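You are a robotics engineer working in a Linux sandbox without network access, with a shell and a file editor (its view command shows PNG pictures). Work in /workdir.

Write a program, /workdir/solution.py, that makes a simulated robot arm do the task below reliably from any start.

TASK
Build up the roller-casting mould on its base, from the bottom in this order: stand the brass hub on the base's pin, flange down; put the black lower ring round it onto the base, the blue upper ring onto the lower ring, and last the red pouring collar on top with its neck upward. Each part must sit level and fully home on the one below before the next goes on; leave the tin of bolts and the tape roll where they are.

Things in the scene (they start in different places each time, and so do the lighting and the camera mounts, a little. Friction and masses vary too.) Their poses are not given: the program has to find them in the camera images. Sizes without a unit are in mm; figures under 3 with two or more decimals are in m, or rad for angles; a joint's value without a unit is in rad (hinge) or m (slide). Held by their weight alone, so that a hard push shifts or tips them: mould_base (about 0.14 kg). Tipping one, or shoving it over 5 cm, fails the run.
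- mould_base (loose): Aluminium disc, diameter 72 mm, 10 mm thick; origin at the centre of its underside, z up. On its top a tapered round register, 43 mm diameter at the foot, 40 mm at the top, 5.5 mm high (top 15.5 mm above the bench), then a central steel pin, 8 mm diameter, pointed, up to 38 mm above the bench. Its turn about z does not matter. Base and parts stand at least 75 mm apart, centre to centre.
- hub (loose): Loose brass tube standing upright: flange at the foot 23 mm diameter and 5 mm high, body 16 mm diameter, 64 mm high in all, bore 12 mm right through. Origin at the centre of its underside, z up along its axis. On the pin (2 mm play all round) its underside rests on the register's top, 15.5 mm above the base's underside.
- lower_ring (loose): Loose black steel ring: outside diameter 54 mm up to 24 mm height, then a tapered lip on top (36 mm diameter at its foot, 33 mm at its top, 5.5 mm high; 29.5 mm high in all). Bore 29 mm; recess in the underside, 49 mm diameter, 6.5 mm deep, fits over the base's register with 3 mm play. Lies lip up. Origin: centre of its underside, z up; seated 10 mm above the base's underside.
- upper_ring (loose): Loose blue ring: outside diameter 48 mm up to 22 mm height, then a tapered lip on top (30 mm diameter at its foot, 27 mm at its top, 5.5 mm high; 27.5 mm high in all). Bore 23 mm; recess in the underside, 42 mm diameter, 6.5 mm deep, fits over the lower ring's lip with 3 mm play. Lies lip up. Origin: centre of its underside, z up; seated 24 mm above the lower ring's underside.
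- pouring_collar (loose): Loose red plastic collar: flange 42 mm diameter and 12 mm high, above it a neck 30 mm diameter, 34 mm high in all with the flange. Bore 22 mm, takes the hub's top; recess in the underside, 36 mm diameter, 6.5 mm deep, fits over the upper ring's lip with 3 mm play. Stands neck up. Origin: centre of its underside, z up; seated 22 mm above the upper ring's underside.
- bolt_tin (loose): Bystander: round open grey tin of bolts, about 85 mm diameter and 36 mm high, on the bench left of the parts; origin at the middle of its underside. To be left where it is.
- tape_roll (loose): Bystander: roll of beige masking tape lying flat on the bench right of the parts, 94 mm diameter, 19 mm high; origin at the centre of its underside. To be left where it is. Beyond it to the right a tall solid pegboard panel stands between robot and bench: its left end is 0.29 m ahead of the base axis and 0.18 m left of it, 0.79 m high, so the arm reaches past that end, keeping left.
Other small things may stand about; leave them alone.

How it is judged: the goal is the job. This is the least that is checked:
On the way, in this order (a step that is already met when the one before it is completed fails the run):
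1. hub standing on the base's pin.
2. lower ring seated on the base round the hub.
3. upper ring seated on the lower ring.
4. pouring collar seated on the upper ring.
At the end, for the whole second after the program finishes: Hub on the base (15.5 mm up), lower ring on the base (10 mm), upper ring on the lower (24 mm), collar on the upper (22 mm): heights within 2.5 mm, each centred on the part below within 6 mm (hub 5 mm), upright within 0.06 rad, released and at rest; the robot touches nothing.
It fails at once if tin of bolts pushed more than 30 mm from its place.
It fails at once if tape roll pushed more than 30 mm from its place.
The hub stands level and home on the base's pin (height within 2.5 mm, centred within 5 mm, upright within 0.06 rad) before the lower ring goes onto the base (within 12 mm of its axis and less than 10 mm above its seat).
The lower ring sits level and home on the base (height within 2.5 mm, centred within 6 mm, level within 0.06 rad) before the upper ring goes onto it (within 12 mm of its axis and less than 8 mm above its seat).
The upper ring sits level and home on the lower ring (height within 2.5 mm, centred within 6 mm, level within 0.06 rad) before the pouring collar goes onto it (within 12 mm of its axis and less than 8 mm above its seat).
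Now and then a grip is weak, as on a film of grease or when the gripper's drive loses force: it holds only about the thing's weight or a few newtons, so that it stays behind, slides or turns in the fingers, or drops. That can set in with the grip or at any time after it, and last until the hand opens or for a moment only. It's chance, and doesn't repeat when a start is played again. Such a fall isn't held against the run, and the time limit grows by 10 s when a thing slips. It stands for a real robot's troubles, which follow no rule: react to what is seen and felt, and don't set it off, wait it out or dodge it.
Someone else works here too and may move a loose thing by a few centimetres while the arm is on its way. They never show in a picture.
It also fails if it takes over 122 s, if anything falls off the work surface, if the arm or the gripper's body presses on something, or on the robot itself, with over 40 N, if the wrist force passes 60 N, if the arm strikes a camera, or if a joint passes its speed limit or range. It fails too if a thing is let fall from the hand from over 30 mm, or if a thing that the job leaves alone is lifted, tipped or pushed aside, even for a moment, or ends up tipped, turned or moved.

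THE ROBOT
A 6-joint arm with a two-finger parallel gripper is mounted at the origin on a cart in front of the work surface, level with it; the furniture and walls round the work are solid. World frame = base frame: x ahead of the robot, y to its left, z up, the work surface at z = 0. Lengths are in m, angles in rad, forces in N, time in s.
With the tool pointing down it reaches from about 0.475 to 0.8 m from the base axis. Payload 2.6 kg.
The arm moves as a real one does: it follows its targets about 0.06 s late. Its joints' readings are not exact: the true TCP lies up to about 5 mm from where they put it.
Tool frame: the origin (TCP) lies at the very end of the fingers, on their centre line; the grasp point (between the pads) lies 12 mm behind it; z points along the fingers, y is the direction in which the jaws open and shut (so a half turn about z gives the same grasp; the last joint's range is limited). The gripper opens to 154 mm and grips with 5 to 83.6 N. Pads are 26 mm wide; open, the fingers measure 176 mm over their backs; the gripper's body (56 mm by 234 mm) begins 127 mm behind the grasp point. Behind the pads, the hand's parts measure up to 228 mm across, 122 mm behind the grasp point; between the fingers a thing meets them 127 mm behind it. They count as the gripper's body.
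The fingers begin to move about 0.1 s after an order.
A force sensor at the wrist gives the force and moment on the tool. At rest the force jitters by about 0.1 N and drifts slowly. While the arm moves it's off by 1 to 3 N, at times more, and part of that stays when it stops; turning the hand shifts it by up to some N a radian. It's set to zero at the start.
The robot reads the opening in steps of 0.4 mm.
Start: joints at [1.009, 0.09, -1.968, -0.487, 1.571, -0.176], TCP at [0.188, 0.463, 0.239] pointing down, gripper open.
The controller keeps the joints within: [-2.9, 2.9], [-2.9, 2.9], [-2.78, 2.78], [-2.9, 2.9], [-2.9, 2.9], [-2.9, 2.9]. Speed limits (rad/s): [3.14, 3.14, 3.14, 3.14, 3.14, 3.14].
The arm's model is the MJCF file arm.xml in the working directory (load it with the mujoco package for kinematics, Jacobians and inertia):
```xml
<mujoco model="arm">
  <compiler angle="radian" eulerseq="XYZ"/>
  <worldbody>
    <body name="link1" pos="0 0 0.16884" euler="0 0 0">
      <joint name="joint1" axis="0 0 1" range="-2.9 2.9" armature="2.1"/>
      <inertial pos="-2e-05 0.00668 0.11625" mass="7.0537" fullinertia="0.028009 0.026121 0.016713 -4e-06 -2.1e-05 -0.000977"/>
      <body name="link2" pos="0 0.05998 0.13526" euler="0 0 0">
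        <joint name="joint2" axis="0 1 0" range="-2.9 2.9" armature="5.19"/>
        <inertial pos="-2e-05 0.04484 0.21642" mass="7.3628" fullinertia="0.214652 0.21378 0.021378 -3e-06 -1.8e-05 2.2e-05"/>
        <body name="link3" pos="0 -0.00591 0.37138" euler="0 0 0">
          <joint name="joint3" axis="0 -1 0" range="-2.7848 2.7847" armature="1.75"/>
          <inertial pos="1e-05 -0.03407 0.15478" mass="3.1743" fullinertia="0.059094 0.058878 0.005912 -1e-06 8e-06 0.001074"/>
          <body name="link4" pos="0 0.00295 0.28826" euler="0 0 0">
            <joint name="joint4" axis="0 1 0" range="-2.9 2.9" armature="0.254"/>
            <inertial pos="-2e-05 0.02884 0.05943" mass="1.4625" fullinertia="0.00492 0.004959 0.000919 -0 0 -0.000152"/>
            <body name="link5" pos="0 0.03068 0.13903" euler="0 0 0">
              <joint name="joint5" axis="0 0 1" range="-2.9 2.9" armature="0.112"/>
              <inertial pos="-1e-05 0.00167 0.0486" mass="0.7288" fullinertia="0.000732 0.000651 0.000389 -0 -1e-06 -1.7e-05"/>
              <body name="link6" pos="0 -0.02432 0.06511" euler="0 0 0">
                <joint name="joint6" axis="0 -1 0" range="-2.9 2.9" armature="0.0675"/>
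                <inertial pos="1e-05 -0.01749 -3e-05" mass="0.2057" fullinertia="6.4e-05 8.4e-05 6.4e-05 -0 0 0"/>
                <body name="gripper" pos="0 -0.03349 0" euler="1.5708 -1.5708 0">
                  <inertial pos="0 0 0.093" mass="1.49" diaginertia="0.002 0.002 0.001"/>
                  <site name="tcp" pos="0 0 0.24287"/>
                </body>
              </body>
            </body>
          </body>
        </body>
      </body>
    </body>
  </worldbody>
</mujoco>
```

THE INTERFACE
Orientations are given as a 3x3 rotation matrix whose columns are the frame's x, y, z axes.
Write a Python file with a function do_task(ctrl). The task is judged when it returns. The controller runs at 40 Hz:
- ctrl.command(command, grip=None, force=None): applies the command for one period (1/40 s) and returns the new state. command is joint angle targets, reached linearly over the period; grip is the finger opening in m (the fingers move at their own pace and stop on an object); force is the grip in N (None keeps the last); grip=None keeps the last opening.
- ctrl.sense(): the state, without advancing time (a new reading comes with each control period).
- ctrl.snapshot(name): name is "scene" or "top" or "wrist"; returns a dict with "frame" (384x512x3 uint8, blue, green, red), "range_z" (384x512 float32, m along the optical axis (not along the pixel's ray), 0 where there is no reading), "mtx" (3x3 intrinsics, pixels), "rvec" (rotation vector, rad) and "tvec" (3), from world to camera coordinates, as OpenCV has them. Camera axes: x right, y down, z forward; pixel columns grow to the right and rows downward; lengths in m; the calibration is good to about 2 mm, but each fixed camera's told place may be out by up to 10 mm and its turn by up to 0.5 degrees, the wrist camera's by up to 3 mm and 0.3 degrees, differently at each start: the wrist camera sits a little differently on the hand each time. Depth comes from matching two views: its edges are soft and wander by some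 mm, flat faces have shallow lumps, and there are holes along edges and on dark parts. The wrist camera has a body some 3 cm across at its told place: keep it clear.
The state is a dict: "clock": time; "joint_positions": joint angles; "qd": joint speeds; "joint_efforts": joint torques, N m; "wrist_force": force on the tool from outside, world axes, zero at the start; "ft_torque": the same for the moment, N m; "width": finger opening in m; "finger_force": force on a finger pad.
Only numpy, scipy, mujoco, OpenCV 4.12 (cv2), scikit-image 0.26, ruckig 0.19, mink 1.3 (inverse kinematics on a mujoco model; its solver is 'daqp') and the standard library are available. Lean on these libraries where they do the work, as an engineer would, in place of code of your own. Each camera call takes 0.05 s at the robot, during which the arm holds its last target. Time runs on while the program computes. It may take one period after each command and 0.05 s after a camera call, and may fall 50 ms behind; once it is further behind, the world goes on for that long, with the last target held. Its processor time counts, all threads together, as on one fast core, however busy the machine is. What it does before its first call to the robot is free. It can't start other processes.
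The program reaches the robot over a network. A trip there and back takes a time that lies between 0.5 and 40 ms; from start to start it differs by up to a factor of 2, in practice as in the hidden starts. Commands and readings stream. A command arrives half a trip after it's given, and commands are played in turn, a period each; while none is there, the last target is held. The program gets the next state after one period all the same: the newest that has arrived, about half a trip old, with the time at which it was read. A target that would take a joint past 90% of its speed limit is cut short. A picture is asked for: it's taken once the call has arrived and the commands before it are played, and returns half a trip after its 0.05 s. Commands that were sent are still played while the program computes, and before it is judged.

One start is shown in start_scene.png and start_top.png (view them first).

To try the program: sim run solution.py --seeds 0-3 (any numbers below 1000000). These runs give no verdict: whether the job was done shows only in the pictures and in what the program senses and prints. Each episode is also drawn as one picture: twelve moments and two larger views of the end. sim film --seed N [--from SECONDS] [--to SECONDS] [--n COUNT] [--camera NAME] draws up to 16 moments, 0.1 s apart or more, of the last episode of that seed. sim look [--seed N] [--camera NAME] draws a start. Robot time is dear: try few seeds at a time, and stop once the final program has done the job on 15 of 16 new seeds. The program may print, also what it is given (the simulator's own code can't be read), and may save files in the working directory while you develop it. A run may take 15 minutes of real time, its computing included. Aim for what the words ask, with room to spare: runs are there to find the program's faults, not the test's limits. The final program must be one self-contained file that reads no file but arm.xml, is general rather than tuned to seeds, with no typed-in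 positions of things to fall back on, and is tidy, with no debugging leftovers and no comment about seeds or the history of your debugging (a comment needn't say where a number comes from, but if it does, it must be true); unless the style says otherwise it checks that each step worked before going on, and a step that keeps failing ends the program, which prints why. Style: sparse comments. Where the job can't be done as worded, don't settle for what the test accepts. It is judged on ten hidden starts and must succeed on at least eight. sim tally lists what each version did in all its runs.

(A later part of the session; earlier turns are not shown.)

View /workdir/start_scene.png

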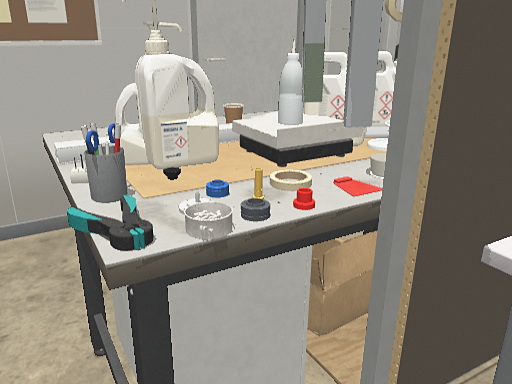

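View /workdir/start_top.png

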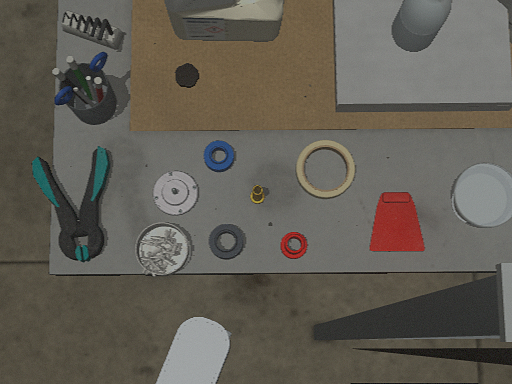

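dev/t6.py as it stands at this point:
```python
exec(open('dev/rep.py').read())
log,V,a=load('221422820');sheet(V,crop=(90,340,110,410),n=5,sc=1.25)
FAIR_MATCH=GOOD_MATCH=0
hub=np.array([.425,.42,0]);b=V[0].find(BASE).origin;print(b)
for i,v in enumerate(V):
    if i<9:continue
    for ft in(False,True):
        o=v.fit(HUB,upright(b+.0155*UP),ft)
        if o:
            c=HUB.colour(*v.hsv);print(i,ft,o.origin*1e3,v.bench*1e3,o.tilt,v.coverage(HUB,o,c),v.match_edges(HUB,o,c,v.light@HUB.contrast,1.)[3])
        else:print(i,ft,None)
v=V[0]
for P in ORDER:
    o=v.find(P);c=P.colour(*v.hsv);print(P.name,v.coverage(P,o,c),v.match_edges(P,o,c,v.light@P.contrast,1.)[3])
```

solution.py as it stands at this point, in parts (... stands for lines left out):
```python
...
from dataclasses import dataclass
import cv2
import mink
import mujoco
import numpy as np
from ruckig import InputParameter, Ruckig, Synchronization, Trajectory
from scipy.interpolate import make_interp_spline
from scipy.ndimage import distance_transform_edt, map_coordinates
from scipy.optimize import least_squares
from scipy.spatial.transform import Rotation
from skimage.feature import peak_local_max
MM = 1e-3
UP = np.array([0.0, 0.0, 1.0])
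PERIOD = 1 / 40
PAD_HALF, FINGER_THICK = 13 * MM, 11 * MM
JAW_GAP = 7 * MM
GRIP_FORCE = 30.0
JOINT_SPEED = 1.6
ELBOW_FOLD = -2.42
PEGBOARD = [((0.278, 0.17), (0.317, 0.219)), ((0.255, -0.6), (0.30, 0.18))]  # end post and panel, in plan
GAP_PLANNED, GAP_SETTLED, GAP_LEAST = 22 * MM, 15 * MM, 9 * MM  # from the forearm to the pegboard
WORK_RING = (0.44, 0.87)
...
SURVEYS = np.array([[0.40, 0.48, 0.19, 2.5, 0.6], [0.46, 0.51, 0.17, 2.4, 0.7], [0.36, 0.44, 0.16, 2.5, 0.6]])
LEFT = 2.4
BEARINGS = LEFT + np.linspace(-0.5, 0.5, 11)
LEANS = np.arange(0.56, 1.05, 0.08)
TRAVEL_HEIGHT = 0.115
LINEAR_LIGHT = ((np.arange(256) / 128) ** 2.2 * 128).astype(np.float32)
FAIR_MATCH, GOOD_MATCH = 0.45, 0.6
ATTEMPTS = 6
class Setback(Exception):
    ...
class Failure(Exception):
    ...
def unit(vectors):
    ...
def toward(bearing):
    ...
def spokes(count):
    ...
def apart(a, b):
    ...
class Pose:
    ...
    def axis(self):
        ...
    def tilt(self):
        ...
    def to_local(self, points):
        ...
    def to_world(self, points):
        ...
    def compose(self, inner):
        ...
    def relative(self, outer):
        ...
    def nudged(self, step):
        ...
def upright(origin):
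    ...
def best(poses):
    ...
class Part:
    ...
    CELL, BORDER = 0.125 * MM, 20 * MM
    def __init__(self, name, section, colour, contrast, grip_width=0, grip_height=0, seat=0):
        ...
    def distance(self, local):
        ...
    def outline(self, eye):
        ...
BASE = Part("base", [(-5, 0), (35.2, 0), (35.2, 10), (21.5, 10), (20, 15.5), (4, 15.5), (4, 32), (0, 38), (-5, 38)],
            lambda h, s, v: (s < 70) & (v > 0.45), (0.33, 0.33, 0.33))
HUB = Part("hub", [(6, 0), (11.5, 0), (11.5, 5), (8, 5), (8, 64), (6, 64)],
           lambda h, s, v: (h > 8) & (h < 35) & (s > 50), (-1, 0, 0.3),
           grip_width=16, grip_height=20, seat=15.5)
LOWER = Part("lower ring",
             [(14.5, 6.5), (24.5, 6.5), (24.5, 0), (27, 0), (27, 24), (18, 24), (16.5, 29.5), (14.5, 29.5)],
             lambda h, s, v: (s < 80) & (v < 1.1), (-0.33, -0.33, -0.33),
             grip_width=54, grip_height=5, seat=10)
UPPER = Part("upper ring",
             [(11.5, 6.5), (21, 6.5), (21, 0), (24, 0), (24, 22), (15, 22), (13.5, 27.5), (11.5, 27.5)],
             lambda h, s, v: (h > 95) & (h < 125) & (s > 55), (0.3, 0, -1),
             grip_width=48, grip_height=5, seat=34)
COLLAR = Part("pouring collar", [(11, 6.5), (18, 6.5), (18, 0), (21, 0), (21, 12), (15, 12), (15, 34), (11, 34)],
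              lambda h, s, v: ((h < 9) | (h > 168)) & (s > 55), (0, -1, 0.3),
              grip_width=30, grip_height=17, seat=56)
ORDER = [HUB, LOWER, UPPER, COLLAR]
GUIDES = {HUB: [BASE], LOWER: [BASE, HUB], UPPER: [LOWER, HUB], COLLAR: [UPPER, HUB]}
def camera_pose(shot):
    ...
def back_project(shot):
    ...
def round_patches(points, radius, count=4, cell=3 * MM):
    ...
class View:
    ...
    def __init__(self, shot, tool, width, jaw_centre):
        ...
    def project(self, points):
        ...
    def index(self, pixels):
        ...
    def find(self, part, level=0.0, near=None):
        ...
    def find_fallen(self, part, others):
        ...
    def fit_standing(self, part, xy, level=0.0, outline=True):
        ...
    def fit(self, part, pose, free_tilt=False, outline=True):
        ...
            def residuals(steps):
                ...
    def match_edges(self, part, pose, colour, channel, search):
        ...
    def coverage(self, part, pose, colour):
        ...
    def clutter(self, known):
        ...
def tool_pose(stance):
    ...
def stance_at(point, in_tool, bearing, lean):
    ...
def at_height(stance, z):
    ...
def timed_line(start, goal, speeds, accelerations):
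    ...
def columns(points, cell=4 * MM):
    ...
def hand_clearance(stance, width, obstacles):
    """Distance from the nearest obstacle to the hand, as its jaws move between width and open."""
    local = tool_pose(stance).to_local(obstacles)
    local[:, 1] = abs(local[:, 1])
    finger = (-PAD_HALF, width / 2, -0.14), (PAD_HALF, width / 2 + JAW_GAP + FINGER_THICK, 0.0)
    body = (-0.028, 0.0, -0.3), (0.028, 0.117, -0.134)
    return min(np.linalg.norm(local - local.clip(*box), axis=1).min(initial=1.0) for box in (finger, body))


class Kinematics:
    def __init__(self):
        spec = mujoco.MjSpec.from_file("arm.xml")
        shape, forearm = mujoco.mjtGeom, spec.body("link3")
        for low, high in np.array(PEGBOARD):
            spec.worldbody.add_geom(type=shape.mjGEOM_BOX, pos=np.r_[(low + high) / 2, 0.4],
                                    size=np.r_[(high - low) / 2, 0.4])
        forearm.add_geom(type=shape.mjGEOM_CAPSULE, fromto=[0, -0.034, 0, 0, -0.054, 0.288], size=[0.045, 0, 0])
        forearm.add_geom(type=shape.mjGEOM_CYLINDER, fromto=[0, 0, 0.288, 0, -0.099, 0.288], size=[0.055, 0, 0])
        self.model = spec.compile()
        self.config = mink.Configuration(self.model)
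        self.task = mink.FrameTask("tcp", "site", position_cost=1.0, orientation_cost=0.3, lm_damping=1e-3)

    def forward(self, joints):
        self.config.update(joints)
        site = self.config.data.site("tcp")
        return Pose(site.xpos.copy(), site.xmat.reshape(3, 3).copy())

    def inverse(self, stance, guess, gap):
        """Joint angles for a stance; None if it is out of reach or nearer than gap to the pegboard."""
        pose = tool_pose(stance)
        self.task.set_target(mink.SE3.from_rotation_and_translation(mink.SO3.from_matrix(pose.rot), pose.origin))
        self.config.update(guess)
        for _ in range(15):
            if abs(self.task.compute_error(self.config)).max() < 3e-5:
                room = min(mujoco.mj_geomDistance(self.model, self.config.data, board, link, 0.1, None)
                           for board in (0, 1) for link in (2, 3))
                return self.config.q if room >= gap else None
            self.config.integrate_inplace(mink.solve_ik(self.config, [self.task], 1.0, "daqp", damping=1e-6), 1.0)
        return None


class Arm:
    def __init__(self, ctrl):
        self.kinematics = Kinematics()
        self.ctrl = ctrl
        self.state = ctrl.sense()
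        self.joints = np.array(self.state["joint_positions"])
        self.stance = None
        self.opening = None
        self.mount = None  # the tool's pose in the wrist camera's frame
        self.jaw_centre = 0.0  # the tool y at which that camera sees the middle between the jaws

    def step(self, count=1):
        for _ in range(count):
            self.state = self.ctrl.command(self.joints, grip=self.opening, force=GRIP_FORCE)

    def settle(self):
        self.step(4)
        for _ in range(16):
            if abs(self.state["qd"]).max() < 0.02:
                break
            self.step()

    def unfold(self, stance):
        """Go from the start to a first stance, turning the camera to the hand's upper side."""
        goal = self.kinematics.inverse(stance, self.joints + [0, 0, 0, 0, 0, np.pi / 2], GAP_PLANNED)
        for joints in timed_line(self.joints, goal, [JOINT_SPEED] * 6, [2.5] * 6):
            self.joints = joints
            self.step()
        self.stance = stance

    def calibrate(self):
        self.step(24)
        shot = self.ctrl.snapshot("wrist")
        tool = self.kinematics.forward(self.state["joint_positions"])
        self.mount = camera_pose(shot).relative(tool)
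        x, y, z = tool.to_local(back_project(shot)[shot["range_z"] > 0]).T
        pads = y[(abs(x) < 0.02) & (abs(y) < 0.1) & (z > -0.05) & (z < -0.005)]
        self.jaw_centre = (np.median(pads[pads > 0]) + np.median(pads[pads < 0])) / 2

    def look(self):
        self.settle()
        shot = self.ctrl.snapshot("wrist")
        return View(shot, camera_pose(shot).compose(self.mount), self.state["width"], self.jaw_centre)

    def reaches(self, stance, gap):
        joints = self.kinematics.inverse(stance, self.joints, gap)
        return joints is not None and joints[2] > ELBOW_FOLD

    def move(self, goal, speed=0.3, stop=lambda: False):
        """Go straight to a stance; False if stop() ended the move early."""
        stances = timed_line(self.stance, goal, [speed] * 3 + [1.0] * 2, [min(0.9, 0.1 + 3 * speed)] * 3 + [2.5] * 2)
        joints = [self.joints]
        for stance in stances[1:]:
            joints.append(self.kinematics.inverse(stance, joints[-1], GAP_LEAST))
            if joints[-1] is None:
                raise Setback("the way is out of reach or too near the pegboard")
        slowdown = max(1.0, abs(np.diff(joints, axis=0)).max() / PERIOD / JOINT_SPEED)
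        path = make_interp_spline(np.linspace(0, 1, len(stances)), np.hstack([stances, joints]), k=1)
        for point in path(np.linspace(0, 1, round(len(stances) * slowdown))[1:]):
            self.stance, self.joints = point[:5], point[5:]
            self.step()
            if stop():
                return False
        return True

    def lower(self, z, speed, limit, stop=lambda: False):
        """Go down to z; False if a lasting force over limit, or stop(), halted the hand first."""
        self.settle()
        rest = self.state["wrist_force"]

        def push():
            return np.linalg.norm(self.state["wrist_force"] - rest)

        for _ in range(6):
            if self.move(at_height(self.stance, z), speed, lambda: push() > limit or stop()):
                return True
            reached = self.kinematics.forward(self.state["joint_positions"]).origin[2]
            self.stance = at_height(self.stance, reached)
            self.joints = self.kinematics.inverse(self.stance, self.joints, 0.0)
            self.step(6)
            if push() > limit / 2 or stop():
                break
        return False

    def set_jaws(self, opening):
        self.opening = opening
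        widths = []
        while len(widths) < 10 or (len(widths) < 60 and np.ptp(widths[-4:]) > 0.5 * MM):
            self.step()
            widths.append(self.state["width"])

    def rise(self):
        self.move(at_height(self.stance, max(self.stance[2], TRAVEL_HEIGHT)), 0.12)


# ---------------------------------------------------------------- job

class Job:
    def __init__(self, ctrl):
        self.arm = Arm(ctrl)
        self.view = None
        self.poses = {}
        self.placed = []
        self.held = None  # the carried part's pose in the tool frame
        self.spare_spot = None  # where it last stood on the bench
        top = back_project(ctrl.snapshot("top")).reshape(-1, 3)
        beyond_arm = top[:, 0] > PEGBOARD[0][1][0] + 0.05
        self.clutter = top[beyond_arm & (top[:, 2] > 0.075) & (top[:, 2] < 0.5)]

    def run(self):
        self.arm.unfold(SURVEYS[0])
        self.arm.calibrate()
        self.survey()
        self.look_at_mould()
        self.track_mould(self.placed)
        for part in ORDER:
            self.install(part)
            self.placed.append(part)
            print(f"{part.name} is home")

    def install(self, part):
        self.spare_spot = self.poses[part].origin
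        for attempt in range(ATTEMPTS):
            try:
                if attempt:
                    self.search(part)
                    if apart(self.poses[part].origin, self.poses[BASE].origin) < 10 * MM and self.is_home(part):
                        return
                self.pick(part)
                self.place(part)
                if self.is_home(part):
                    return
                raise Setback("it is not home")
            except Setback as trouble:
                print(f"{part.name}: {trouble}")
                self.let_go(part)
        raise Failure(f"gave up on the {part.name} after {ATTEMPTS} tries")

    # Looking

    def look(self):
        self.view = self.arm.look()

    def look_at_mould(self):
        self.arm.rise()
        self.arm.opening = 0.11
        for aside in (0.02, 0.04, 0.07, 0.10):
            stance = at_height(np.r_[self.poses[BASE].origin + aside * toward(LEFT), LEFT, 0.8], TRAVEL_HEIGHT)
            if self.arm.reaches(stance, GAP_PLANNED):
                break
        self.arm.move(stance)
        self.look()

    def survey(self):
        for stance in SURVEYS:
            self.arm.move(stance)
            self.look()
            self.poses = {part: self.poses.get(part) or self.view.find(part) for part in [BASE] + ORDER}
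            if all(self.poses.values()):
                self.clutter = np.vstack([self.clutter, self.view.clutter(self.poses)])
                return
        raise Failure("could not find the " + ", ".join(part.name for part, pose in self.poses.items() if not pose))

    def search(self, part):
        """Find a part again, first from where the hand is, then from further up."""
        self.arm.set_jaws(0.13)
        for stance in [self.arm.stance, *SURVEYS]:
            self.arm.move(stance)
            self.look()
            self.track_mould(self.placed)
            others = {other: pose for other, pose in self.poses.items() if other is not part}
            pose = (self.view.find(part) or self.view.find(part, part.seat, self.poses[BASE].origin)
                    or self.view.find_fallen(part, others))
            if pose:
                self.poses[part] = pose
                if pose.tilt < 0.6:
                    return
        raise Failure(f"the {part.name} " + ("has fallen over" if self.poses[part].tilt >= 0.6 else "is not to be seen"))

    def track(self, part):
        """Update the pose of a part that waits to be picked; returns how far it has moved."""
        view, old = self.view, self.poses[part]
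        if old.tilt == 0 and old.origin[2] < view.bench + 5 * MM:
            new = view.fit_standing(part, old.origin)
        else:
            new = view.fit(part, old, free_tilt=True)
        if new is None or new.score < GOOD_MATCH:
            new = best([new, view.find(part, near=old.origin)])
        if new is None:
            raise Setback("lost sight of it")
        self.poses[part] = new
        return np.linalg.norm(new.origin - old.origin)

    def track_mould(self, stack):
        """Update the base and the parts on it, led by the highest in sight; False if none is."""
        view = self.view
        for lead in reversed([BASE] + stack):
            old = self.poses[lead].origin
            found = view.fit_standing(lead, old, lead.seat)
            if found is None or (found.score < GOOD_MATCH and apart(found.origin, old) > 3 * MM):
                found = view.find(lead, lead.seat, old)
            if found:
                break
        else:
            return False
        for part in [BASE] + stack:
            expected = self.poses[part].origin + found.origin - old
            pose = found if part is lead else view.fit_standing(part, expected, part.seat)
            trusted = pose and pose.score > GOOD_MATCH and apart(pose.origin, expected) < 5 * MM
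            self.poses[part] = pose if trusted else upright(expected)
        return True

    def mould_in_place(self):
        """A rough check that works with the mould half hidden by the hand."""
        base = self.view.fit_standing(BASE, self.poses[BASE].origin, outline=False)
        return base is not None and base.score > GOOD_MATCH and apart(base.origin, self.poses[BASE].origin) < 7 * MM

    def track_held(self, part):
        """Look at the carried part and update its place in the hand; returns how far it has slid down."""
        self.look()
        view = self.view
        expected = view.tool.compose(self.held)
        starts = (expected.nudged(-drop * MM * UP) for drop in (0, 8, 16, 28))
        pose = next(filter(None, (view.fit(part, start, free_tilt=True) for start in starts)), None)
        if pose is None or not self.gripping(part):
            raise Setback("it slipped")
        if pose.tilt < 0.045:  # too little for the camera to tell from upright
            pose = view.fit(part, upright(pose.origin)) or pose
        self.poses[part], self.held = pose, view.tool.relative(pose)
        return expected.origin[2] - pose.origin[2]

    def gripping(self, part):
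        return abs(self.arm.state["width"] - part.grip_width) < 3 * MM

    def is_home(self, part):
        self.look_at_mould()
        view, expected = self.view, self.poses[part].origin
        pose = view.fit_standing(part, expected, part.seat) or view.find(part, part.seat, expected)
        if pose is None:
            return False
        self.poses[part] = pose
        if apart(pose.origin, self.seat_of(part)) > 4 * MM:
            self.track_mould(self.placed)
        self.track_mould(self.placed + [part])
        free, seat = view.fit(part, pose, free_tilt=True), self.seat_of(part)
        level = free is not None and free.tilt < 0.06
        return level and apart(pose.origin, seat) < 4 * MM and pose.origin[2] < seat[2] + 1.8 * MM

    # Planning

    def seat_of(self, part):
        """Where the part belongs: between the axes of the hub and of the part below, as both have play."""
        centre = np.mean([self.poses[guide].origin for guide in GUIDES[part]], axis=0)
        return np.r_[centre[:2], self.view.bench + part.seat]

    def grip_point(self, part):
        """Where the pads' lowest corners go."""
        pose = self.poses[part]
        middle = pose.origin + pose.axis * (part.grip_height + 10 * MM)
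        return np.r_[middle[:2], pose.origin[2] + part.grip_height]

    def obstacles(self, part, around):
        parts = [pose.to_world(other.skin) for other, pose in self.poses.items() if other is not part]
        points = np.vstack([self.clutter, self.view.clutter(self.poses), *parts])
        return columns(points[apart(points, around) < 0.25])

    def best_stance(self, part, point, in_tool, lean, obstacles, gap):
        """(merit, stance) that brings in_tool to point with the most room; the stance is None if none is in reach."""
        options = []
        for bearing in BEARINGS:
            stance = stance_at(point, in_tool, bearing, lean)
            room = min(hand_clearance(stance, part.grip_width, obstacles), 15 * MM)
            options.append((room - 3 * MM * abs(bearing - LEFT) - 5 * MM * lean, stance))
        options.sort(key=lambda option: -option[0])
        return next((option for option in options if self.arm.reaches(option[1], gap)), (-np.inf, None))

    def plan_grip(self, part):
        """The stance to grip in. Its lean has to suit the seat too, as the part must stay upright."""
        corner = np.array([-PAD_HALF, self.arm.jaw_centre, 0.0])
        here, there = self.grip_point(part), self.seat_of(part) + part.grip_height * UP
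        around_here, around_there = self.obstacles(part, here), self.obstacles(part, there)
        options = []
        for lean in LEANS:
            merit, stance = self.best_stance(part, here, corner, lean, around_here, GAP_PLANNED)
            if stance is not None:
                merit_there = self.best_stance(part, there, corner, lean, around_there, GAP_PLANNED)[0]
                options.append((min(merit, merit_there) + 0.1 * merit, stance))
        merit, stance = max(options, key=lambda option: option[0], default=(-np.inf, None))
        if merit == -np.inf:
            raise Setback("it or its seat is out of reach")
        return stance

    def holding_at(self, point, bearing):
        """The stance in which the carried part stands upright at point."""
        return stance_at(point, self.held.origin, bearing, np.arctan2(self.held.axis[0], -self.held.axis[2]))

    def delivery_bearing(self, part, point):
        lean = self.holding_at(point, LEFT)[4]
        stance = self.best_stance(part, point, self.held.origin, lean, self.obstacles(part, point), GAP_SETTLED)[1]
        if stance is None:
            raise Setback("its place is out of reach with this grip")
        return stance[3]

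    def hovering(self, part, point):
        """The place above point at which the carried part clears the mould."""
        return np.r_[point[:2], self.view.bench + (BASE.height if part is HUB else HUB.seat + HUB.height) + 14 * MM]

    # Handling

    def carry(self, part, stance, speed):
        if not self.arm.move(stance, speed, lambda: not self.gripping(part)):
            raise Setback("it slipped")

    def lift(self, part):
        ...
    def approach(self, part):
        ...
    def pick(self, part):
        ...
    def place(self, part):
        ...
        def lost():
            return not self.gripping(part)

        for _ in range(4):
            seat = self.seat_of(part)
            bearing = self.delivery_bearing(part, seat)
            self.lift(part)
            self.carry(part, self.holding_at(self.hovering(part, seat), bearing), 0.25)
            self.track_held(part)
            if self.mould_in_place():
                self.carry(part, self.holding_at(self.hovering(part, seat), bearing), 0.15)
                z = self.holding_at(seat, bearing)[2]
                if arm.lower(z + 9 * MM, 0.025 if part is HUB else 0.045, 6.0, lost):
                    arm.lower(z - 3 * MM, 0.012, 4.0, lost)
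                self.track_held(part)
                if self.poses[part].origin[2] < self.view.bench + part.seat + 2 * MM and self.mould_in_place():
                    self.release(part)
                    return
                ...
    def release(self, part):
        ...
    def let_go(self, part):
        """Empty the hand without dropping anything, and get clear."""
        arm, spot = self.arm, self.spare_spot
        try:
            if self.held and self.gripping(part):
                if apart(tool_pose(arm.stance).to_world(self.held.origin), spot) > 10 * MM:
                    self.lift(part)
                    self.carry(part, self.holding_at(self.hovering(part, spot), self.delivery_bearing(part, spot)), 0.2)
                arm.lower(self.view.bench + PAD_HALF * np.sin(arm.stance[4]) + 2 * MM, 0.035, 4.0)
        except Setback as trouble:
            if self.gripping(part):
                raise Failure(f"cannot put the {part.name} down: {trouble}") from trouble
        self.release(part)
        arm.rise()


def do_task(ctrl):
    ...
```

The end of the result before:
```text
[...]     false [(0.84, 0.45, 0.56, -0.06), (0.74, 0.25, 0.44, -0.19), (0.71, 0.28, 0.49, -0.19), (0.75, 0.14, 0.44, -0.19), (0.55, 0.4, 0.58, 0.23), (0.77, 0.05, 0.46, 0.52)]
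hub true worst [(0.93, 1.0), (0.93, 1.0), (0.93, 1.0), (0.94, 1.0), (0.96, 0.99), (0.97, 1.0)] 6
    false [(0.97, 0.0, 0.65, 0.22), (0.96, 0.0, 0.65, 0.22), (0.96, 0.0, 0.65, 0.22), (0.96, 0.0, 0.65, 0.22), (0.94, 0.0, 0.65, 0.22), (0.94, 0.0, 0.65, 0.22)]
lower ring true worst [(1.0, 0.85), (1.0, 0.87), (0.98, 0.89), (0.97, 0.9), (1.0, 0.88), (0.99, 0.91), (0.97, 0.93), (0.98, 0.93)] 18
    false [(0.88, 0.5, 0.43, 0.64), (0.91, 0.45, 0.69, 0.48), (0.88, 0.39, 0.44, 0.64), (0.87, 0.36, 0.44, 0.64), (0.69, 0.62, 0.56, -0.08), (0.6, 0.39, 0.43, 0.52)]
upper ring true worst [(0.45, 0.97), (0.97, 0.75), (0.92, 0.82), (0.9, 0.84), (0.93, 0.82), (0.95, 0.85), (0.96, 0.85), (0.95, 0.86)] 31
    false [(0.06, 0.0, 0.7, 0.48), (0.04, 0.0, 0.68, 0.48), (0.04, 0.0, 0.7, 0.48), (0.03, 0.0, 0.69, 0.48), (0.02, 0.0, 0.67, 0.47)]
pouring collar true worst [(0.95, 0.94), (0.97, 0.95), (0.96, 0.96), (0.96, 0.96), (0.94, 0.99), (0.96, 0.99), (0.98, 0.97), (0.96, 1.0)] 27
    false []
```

```bash
cd /workdir; cat solution.py dev/wrap.py > dev/try2.py; for s in 111 132 106 124; do sim run dev/try2.py --seeds $s > dev/o$s.txt 2>&1; cat dev/o$s.txt; done
```

```text
seed 111: ran (64.11 s, 2.34 s of it while the program computed)
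  peaks (forces smoothed over 0.04 s; joint_speed as a share of its limit): {'wrist_N': 6.56, 'joint_speed': 0.5}
  printed:
       2.9 survey [0.97, 0.97, 0.97, 0.9, 0.97]
       4.2 plan [0.428 0.305 0.031 2.4   0.8  ] room 46.5
       16.8 home True [ 0.8  0.9 -0.6] 0.93 0.021
    hub is home
       17.0 plan [0.515 0.487 0.014 2.4   0.56 ] room 17.5
       21.6 held slid 13.0 0.99 0.0
    lower ring: it slides in the fingers
       25.1 mould False [0. 0. 0.]
       25.1 search [505.2 492.5   1.6] [0. 0. 1.] 0.98
       25.4 plan [0.514 0.486 0.014 2.4   0.56 ] room 17.3
       37.7 home True [ 1.  -0.4 -0.4] 0.92 0.04
    lower ring is home
       38.0 plan [0.573 0.425 0.017 2.4   0.8  ] room 14.8
       48.3 held slid -2.0 0.98 0.0
       50.8 home True [ 0.6 -0.4 -0.4] 0.89 0.01
    upper ring is home
       51.2 plan [0.509 0.364 0.029 2.3   0.8  ] room 6.7
       62.4 home True [ 1.4  0.6 -0.8] 0.97 0.019
    pouring collar is home
    /workdir/dev/logs/221917649.pkl
seed 111 drawn, picture: /workdir/pics/film_19_111.png
1 run
seed 132: ran (55.06 s, 1.84 s of it while the program computed)
  peaks (forces smoothed over 0.04 s; joint_speed as a share of its limit): {'wrist_N': 6.58, 'joint_speed': 0.5}
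  printed:
       2.9 survey [1.0, 0.95, 1.0, 0.96, 0.99]
       4.2 plan [0.512 0.362 0.033 2.3   0.88 ] room 40.3
       16.0 home True [ 1.4  0.  -0.4] 0.93 0.017
    hub is home
       16.1 plan [0.428 0.312 0.017 2.4   0.8  ] room 24.2
       29.1 home True [ 0.7  0.1 -0.1] 0.99 0.014
    lower ring is home
       29.4 plan [0.574 0.43  0.018 2.4   0.8  ] room 14.7
       41.7 home True [ 1.   0.  -0.2] 0.92 0.009
    upper ring is home
       42.0 plan [0.521 0.488 0.027 2.4   0.56 ] room 26.6
       53.4 home True [ 0.9  1.3 -0.4] 0.94 0.018
    pouring collar is home
    /workdir/dev/logs/222039019.pkl
seed 132 drawn, picture: /workdir/pics/film_20_132.png
1 run
seed 106: ran (71.3 s, 3.3 s of it while the program computed)
  peaks (forces smoothed over 0.04 s; joint_speed as a share of its limit): {'wrist_N': 6.03, 'joint_speed': 0.5}
  printed:
       2.9 survey [0.99, 0.92, 0.97, 0.92, 0.95]
       4.3 plan [0.512 0.363 0.033 2.3   0.88 ] room 35.7
       16.7 home True [ 1.6  0.7 -1.1] 0.93 0.017
    hub is home
       17.0 plan [0.436 0.307 0.017 2.6   0.8  ] room 29.0
       28.7 held slid -1.1 0.99 0.0
       31.0 home True [ 0.8  0.3 -0.2] 0.98 0.023
    lower ring is home
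       31.3 plan [0.443 0.408 0.015 2.4   0.56 ] room 25.9
       43.7 home True [ 1.   0.9 -0.3] 0.9 0.017
    upper ring is home
       44.0 plan [0.58  0.424 0.03  2.4   0.8  ] room 17.1
       50.5 mould not in place
       55.6 mould not in place
       61.3 mould not in place
       69.6 home True [ 1.   0.7 -0.4] 0.93 0.022
    pouring collar is home
    /workdir/dev/logs/222203166.pkl
seed 106 drawn, picture: /workdir/pics/film_21_106.png
1 run
seed 124: ran (57.28 s, 2.23 s of it while the program computed)
  peaks (forces smoothed over 0.04 s; joint_speed as a share of its limit): {'wrist_N': 5.92, 'joint_speed': 0.5}
  printed:
       2.9 survey [0.98, 0.92, 0.93, 0.91, 0.97]
       4.4 plan [0.434 0.31  0.03  2.4   0.8  ] room 49.0
       17.4 home True [ 1.6  0.1 -0.8] 0.84 0.018
    hub is home
       17.7 plan [0.58  0.423 0.015 2.4   0.8  ] room 10.0
       30.7 home True [ 1.1  0.3 -0.4] 0.89 0.036
    lower ring is home
       31.0 plan [0.44  0.412 0.012 2.3   0.56 ] room 16.2
       43.6 home True [ 1.9  0.3 -0.4] 0.9 0.019
    upper ring is home
       43.9 plan [0.512 0.364 0.027 2.3   0.88 ] room 19.3
       55.6 home True [ 2.4  2.9 -0.5] 0.85 0.023
    pouring collar is home
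    /workdir/dev/logs/222338241.pkl
seed 124 drawn, picture: /workdir/pics/film_22_124.png
1 run
```

```bash
cd /workdir; cat > dev/t6.py <<'E'
exec(open('dev/rep.py').read())
log,V,a=load('222203166');b=V[2].find(BASE).origin
FAIR_MATCH=0
for v in V[-13:]:
    o=v.fit_standing(BASE,b,outline=False);u=v.fit_standing(UPPER,b,UPPER.seat,outline=False);print(round(v.state['clock'],1),o and ((o.origin-b)*1e3,round(o.score,2)),u and ((u.origin-b)*1e3,round(u.score,2)))
W=V[-12:-6]
log,V,a=load('222338241');b=V[2].find(BASE).origin;print()
for v in V[6:]:
    print(round(v.state['clock'],1),[(lambda o:o and (((o.origin-b)[:2]*1e3).round(1).tolist(),round(float(o.score),2)))(v.fit_standing(P,b,P.seat)) for P in [BASE]+ORDER],((v.tool.origin-b)*1e3).round(1))
sheet(W+V[-6:],crop=(170,330,180,340),sc=1.9)
E
python dev/t6.py
```

View /workdir/dev/a.png

```text
46.2 None None
48.4 None None
50.5 (array([-0.73, -0.49, -0.47]), np.float64(0.94)) (array([ 2.5 ,  0.85, 33.9 ]), np.float64(0.99))
51.5 (array([-0.03, -0.75,  0.13]), np.float64(0.85)) (array([ 2.53,  0.65, 34.09]), np.float64(0.95))
52.7 (array([-0.  , -0.52, -0.14]), np.float64(0.96)) (array([ 2.62,  0.54, 34.01]), np.float64(0.98))
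55.6 (array([-2.12,  6.11, -0.54]), np.float64(0.92)) (array([ 2.44,  0.47, 33.8 ]), np.float64(0.85))
57.3 (array([-0.03, -0.53,  0.07]), np.float64(0.69)) (array([ 1.89,  0.19, 33.95]), np.float64(0.94))
58.4 (array([-0.44, -0.79, -0.12]), np.float64(0.98)) (array([ 2.02,  0.21, 33.95]), np.float64(0.98))
61.3 (array([-0.57, -0.48, -0.12]), np.float64(0.99)) (array([ 1.8 ,  0.35, 33.81]), np.float64(0.75))
63.1 (array([-0.15,  0.57,  0.23]), np.float64(0.68)) (array([ 1.39,  0.26, 33.86]), np.float64(0.94))
64.3 (array([-2. ,  6. , -0.5]), np.float64(0.97)) (array([ 1.56, -0.18, 33.91]), np.float64(0.99))
67.3 (array([-1.14,  6.16, -0.39]), np.float64(0.93)) (array([ 1.31, -0.29, 33.8 ]), np.float64(0.78))
69.6 (array([-0.4 , -0.5 ,  0.22]), np.float64(0.96)) (array([ 1.58,  0.35, 33.93]), np.float64(0.75))

11.8 [None, None, ([4.9, 17.4], 0.1), None, None] [ 6.9 -8.2 80.6]
15.2 [([-0.2, 0.6], 0.87), ([1.2, 0.5], 0.93), None, None, None] [ 8.5 -5.5 44.3]
17.4 [([-0.2, 0.1], 0.95), ([1.5, 0.1], 0.84), None, None, None] [-14.8  14.5 117.3]
18.8 [None, None, None, None, None] [ 70.  -68.8 114.9]
19.9 [None, None, None, None, None] [ 70.3 -72.7  49.6]
22.4 [([-1.0, -0.1], 0.07), None, None, None, None] [ 71.  -71.7  25.5]
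24.4 [([-0.7, -0.4], 0.88), ([1.2, 0.0], 0.67), ([2.1, -2.6], 0.1), None, None] [  8.   -7.8 107.6]
28.3 [None, ([1.0, 0.7], 0.98), ([1.7, 0.7], 0.73), None, None] [ 9.3 -5.2 23.8]
30.7 [([0.4, 0.0], 0.83), ([1.4, 0.2], 0.98), ([2.0, 0.4], 0.89), None, None] [-15.   14.1 116.2]
32.0 [None, None, ([1.6, 1.3], 0.81), None, None] [-69.8 -80.4 113.8]
33.2 [([-0.5, 1.3], 0.87), ([0.1, 1.1], 0.96), ([0.9, 1.3], 0.88), None, None] [-68.5 -81.6  46.4]
35.6 [([-0.8, 1.5], 0.9), ([0.3, 1.5], 0.97), ([0.8, 1.6], 0.82), None, None] [-70.  -81.1  22.2]
37.8 [([-0.4, 0.0], 0.89), ([1.1, 0.2], 0.98), ([-3.9, 5.1], 0.13), None, None] [  9.5  -5.7 105.4]
41.1 [([-0.4, 0.5], 0.83), ([0.2, 0.5], 0.81), ([-1.0, 8.1], 0.1), ([3.0, 0.9], 1.0), None] [11.7 -6.4 44.6]
43.6 [([0.3, 0.0], 0.87), ([1.2, 0.2], 0.87), ([2.0, -0.0], 0.73), ([3.5, 0.4], 0.9), None] [-12.3  12.1 116.5]
45.2 [None, None, None, None, None] [   1.8 -127.4  114. ]
46.2 [None, None, None, None, None] [   1.8 -131.4   54.4]
48.6 [None, None, None, None, None] [   2.7 -129.9   37.9]
50.8 [None, None, None, ([3.4, -0.4], 0.86), None] [  9.4  -5.6 121.3]
53.7 [None, ([1.5, -0.0], 0.75), None, ([3.2, 0.1], 0.95), ([3.3, 0.6], 0.85)] [10.3 -5.1 82.2]
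55.6 [([0.0, 0.0], 0.94), ([2.6, 1.4], 0.66), ([2.0, -0.2], 0.81), ([3.4, 0.1], 0.66), ([4.7, 3.1], 0.85)] [-14.7  13.5 115. ]
```

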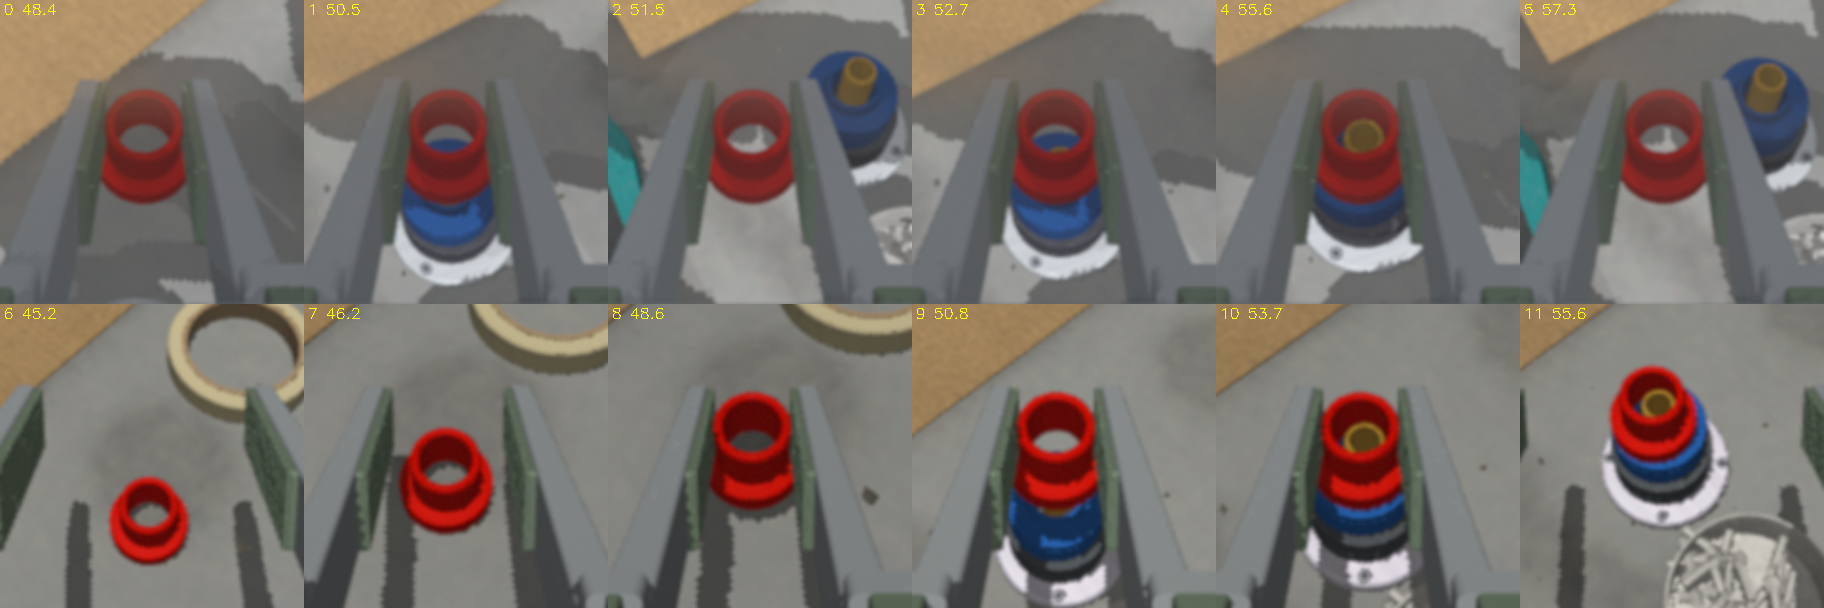

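```bash
cd /workdir; python - <<'E'
s=open('solution.py').read()
a=s.index("        base = self.view.fit_standing(BASE, self.poses[BASE].origin, outline=False)");b=s.index("    def track_held(")
s=s[:a]+'''        for part in [BASE] + [ring for ring in self.placed if ring is not HUB]:
            known = self.poses[part].origin
            pose = self.view.fit_standing(part, known, part.seat, outline=False)
            if pose and pose.score > GOOD_MATCH and apart(pose.origin, known) < 6 * MM:
                return True
        return False

'''+s[b:]
s=s.replace('''                if arm.lower(z + 9 * MM, 0.025 if part is HUB else 0.045, 6.0, lost):
                    arm.lower(z - 3 * MM, 0.012, 4.0, lost)
                self.track_held(part)
                if self.poses[part].origin[2] < self.view.bench + part.seat + 2 * MM and self.mould_in_place():
                    self.release(part)
''','''                touched = not (arm.lower(z + 9 * MM, 0.025 if part is HUB else 0.045, 6.0, lost)
                               and arm.lower(z - 4 * MM, 0.012, 4.0, lost))
                self.track_held(part)
                down = self.poses[part].origin[2] < self.view.bench + part.seat + 2 * MM
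                if down and (touched or self.mould_in_place()):
                    arm.move(at_height(arm.stance, arm.stance[2] + 1.5 * MM), 0.02)  # take the load off first
                    self.release(part)
''')
s=s.replace("return level and apart(pose.origin, seat) < 4 * MM","return level and apart(pose.origin, seat) < 5 * MM").replace("if apart(pose.origin, self.seat_of(part)) > 4 * MM:","if apart(pose.origin, self.seat_of(part)) > 5 * MM:")
open('solution.py','w').write(s)
E
cat > dev/fault.py <<'E'


# dev only: loosen the jaws for a moment, some time after the n-th grip, to exercise recovery
def _fault(s,grip,force):
    if not s.log:s.n=0;s.on=False;s.t0=None;s.plan=dict(PLAN);return grip,force
    st=s.log[-1][2];w=st['width'];hold=grip==0 and st['finger_force']>10
    if hold and not s.on:
        key=min((16,54,48,30),key=lambda d:abs(d-w*1e3))
        if key in s.plan:s.t0=st['clock']+s.plan.pop(key);s.w=w
    s.on=hold or (s.on and grip==0)
    if s.t0 and s.t0<st['clock']<s.t0+.35 and grip==0:
        if not getattr(s,'said',0)==s.t0:print('   INJECT',round(st['clock'],2));s.said=s.t0
        return s.w+.004,force
    return grip,force
E
(cat solution.py dev/wrap.py; echo "PLAN={54:2.4,48:3.6,30:2.5}"; cat dev/fault.py) > dev/drop1.py; sim run dev/drop1.py --seeds 12
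```

```text
seed 12: ran (33.54 s, 1.7 s of it while the program computed)
  peaks (forces smoothed over 0.04 s; joint_speed as a share of its limit): {'wrist_N': 5.19, 'joint_speed': 0.5}
  printed:
       2.9 survey [1.0, 0.93, 0.99, 0.89, 0.97]
       4.5 plan [0.519 0.494 0.035 2.4   0.8  ] room 23.8
       16.7 home True [-0.7  1.2 -0.4] 0.91 0.01
    hub is home
       16.9 plan [0.429 0.314 0.018 2.4   0.8  ] room 23.7
       INJECT 23.26
    lower ring: it slipped
       25.4 search [519.6 440.   13.6] [0. 0. 1.] 0.64
       25.7 plan [0.526 0.433 0.028 2.3   0.8  ] room 5.5
       26.7 track [ 5.3 -1.9 -1.2] 0.95
       26.8 plan [0.527 0.434 0.027 2.4   0.88 ] room 4.3
       31.1 held slid 0.1 0.9 0.325
    lower ring: its place is out of reach with this grip
    stopped: cannot put the lower ring down: its place is out of reach with this grip
    /workdir/dev/logs/222468083.pkl
seed 12 drawn, picture: /workdir/pics/film_23_12.png
1 run
```

```bash
cd /workdir; python - <<'E'
exec(open('dev/rep.py').read())
log,V,a=load('222468083');sheet(V[-6:],crop=(130,340,150,360),sc=1.5)
E
```

View /workdir/dev/a.png

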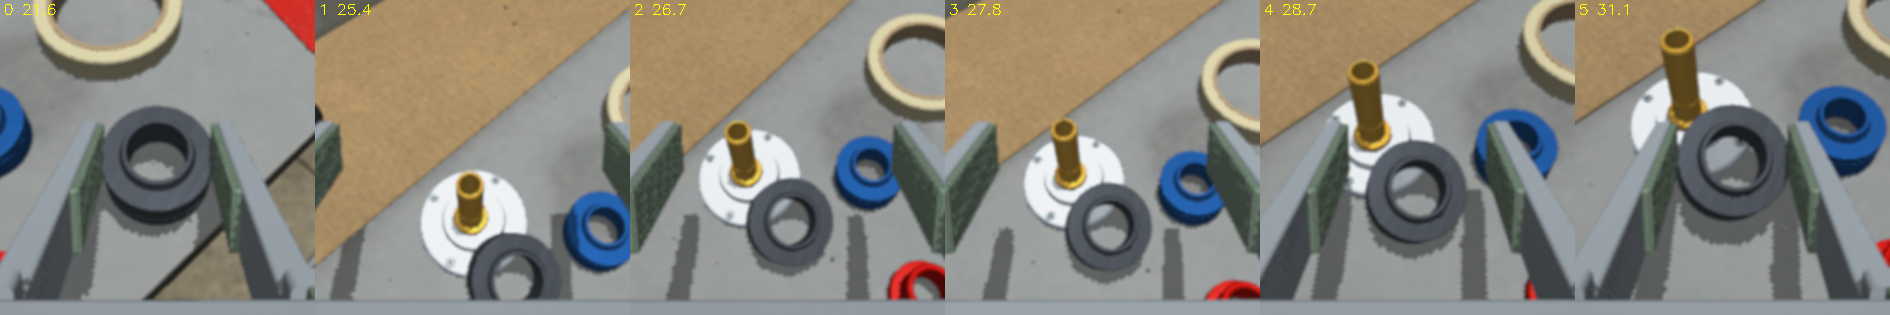

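```bash
cd /workdir; python - <<'E'
s=open('solution.py').read()
a=s.index("    def holding_at(");b=s.index("    # Handling")
s=s[:a]+'''    def upright_lean(self):
        """The lean at which the carried part is upright."""
        return np.arctan2(self.held.axis[0], -self.held.axis[2])

    def holding_at(self, point, bearing):
        return stance_at(point, self.held.origin, bearing, self.upright_lean())

    def plan_delivery(self, part, point, leans):
        """The stance that brings the carried part to point, at the first of the leans that is in reach."""
        obstacles = self.obstacles(part, point)
        for lean in leans:
            stance = self.best_stance(part, point, self.held.origin, lean, obstacles, GAP_SETTLED)[1]
            if stance is not None:
                return stance
        raise Setback("its place is out of reach with this grip")

    def hovering(self, part, point):
        """The place above point at which the carried part clears the mould."""
        mould_top = BASE.height if part is HUB else HUB.seat + HUB.height
        droop = part.radius * np.sin(self.poses[part].tilt)
        return np.r_[point[:2], self.view.bench + mould_top + droop + 14 * MM]

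'''+s[b:]
s=s.replace('''            bearing = self.delivery_bearing(part, seat)
''','''            if abs(self.held.axis[1]) > 0.07 or not LEANS[0] - 0.15 < self.upright_lean() < LEANS[-1] + 0.05:
                raise Setback("it sits askew in the fingers")
            bearing = self.plan_delivery(part, seat, [self.upright_lean()])[3]
''')
s=s.replace('''                    self.carry(part, self.holding_at(self.hovering(part, spot), self.delivery_bearing(part, spot)), 0.2)
''','''                    leans = sorted(LEANS, key=lambda lean: abs(lean - self.upright_lean()))
                    self.carry(part, at_height(self.plan_delivery(part, spot, leans), arm.stance[2]), 0.2)
''')
open('solution.py','w').write(s)
E
(cat solution.py dev/wrap.py; echo "PLAN={54:2.4,48:3.6,30:2.5}"; cat dev/fault.py) > dev/drop1.py; sim run dev/drop1.py --seeds 12-13
```

```text
seed 12: ran (93.71 s, 5.08 s of it while the program computed)
  peaks (forces smoothed over 0.04 s; joint_speed as a share of its limit): {'wrist_N': 11.27, 'joint_speed': 0.51}
  printed:
       2.9 survey [1.0, 0.93, 1.0, 0.88, 0.98]
       4.6 plan [0.519 0.494 0.034 2.4   0.8  ] room 24.5
       16.8 home True [-0.4  0.7 -0.4] 0.9 0.014
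    hub is home
       17.0 plan [0.429 0.313 0.018 2.4   0.8  ] room 23.6
       INJECT 23.4
    lower ring: it slipped
       25.6 search [520.9 441.6  13.5] [0. 0. 1.] 0.69
       25.9 plan [0.528 0.436 0.028 2.4   0.8  ] room 6.2
       26.9 track [ 4.8 -1.9 -1.1] 0.93
       27.0 plan [0.528 0.435 0.027 2.4   0.8  ] room 4.8
       30.9 held slid -0.2 0.96 0.319
    lower ring: it sits askew in the fingers
       38.8 search [419.2 320.    3.7] [0. 0. 1.] 0.94
       39.0 plan [0.426 0.314 0.018 2.4   0.8  ] room 23.7
       52.2 home True [-1.   0.9 -0.3] 0.98 0.022
    lower ring is home
       52.5 plan [0.511 0.371 0.02  2.7   0.96 ] room 10.2
       INJECT 60.55
    upper ring: it slipped
       62.9 search [564.8 429.1  38.4] [0. 0. 1.] 0.94
       64.0 home True [-1.7 -3.  -0.2] 0.9 0.016
    upper ring is home
       64.2 plan [0.437 0.41  0.031 2.4   0.8  ] room 38.9
       INJECT 70.45
    pouring collar: it slipped
       73.8 search [406.  472.9   4.3] [0. 0. 1.] 0.98
       74.0 plan [0.413 0.467 0.031 2.4   0.8  ] room 0.0
    pouring collar: the fingers met something
       80.8 search [405.3 473.4   3.9] [0. 0. 1.] 0.94
       81.0 plan [0.412 0.467 0.03  2.4   0.8  ] room 0.0
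       92.0 home True [ 1.2  0.3 -0.5] 0.81 0.018
    pouring collar is home
    /workdir/dev/logs/222708825.pkl
seed 13: ran (33.22 s, 4.16 s of it while the program computed)
  peaks (forces smoothed over 0.04 s; joint_speed as a share of its limit): {'wrist_N': 6.03, 'joint_speed': 0.5}; upsets: ['hub was moved 32 mm at 1.4 s']
  printed:
       2.9 survey [1.0, 0.91, 0.93, 0.92, 0.97]
       4.5 plan [0.503 0.466 0.03  2.4   0.56 ] room 28.8
       17.0 home True [ 1.2  0.6 -0.6] 0.87 0.02
    hub is home
       17.2 plan [0.434 0.311 0.017 2.4   0.8  ] room 17.0
       INJECT 23.58
    lower ring: it slipped
       25.3 mould True [-0.1 24.5 -0.2]
    stopped: the lower ring has fallen over
    /workdir/dev/logs/222583418.pkl
seed 12 drawn, picture: /workdir/pics/film_25_12.png
seed 13 drawn, picture: /workdir/pics/film_25_13.png
2 run
```

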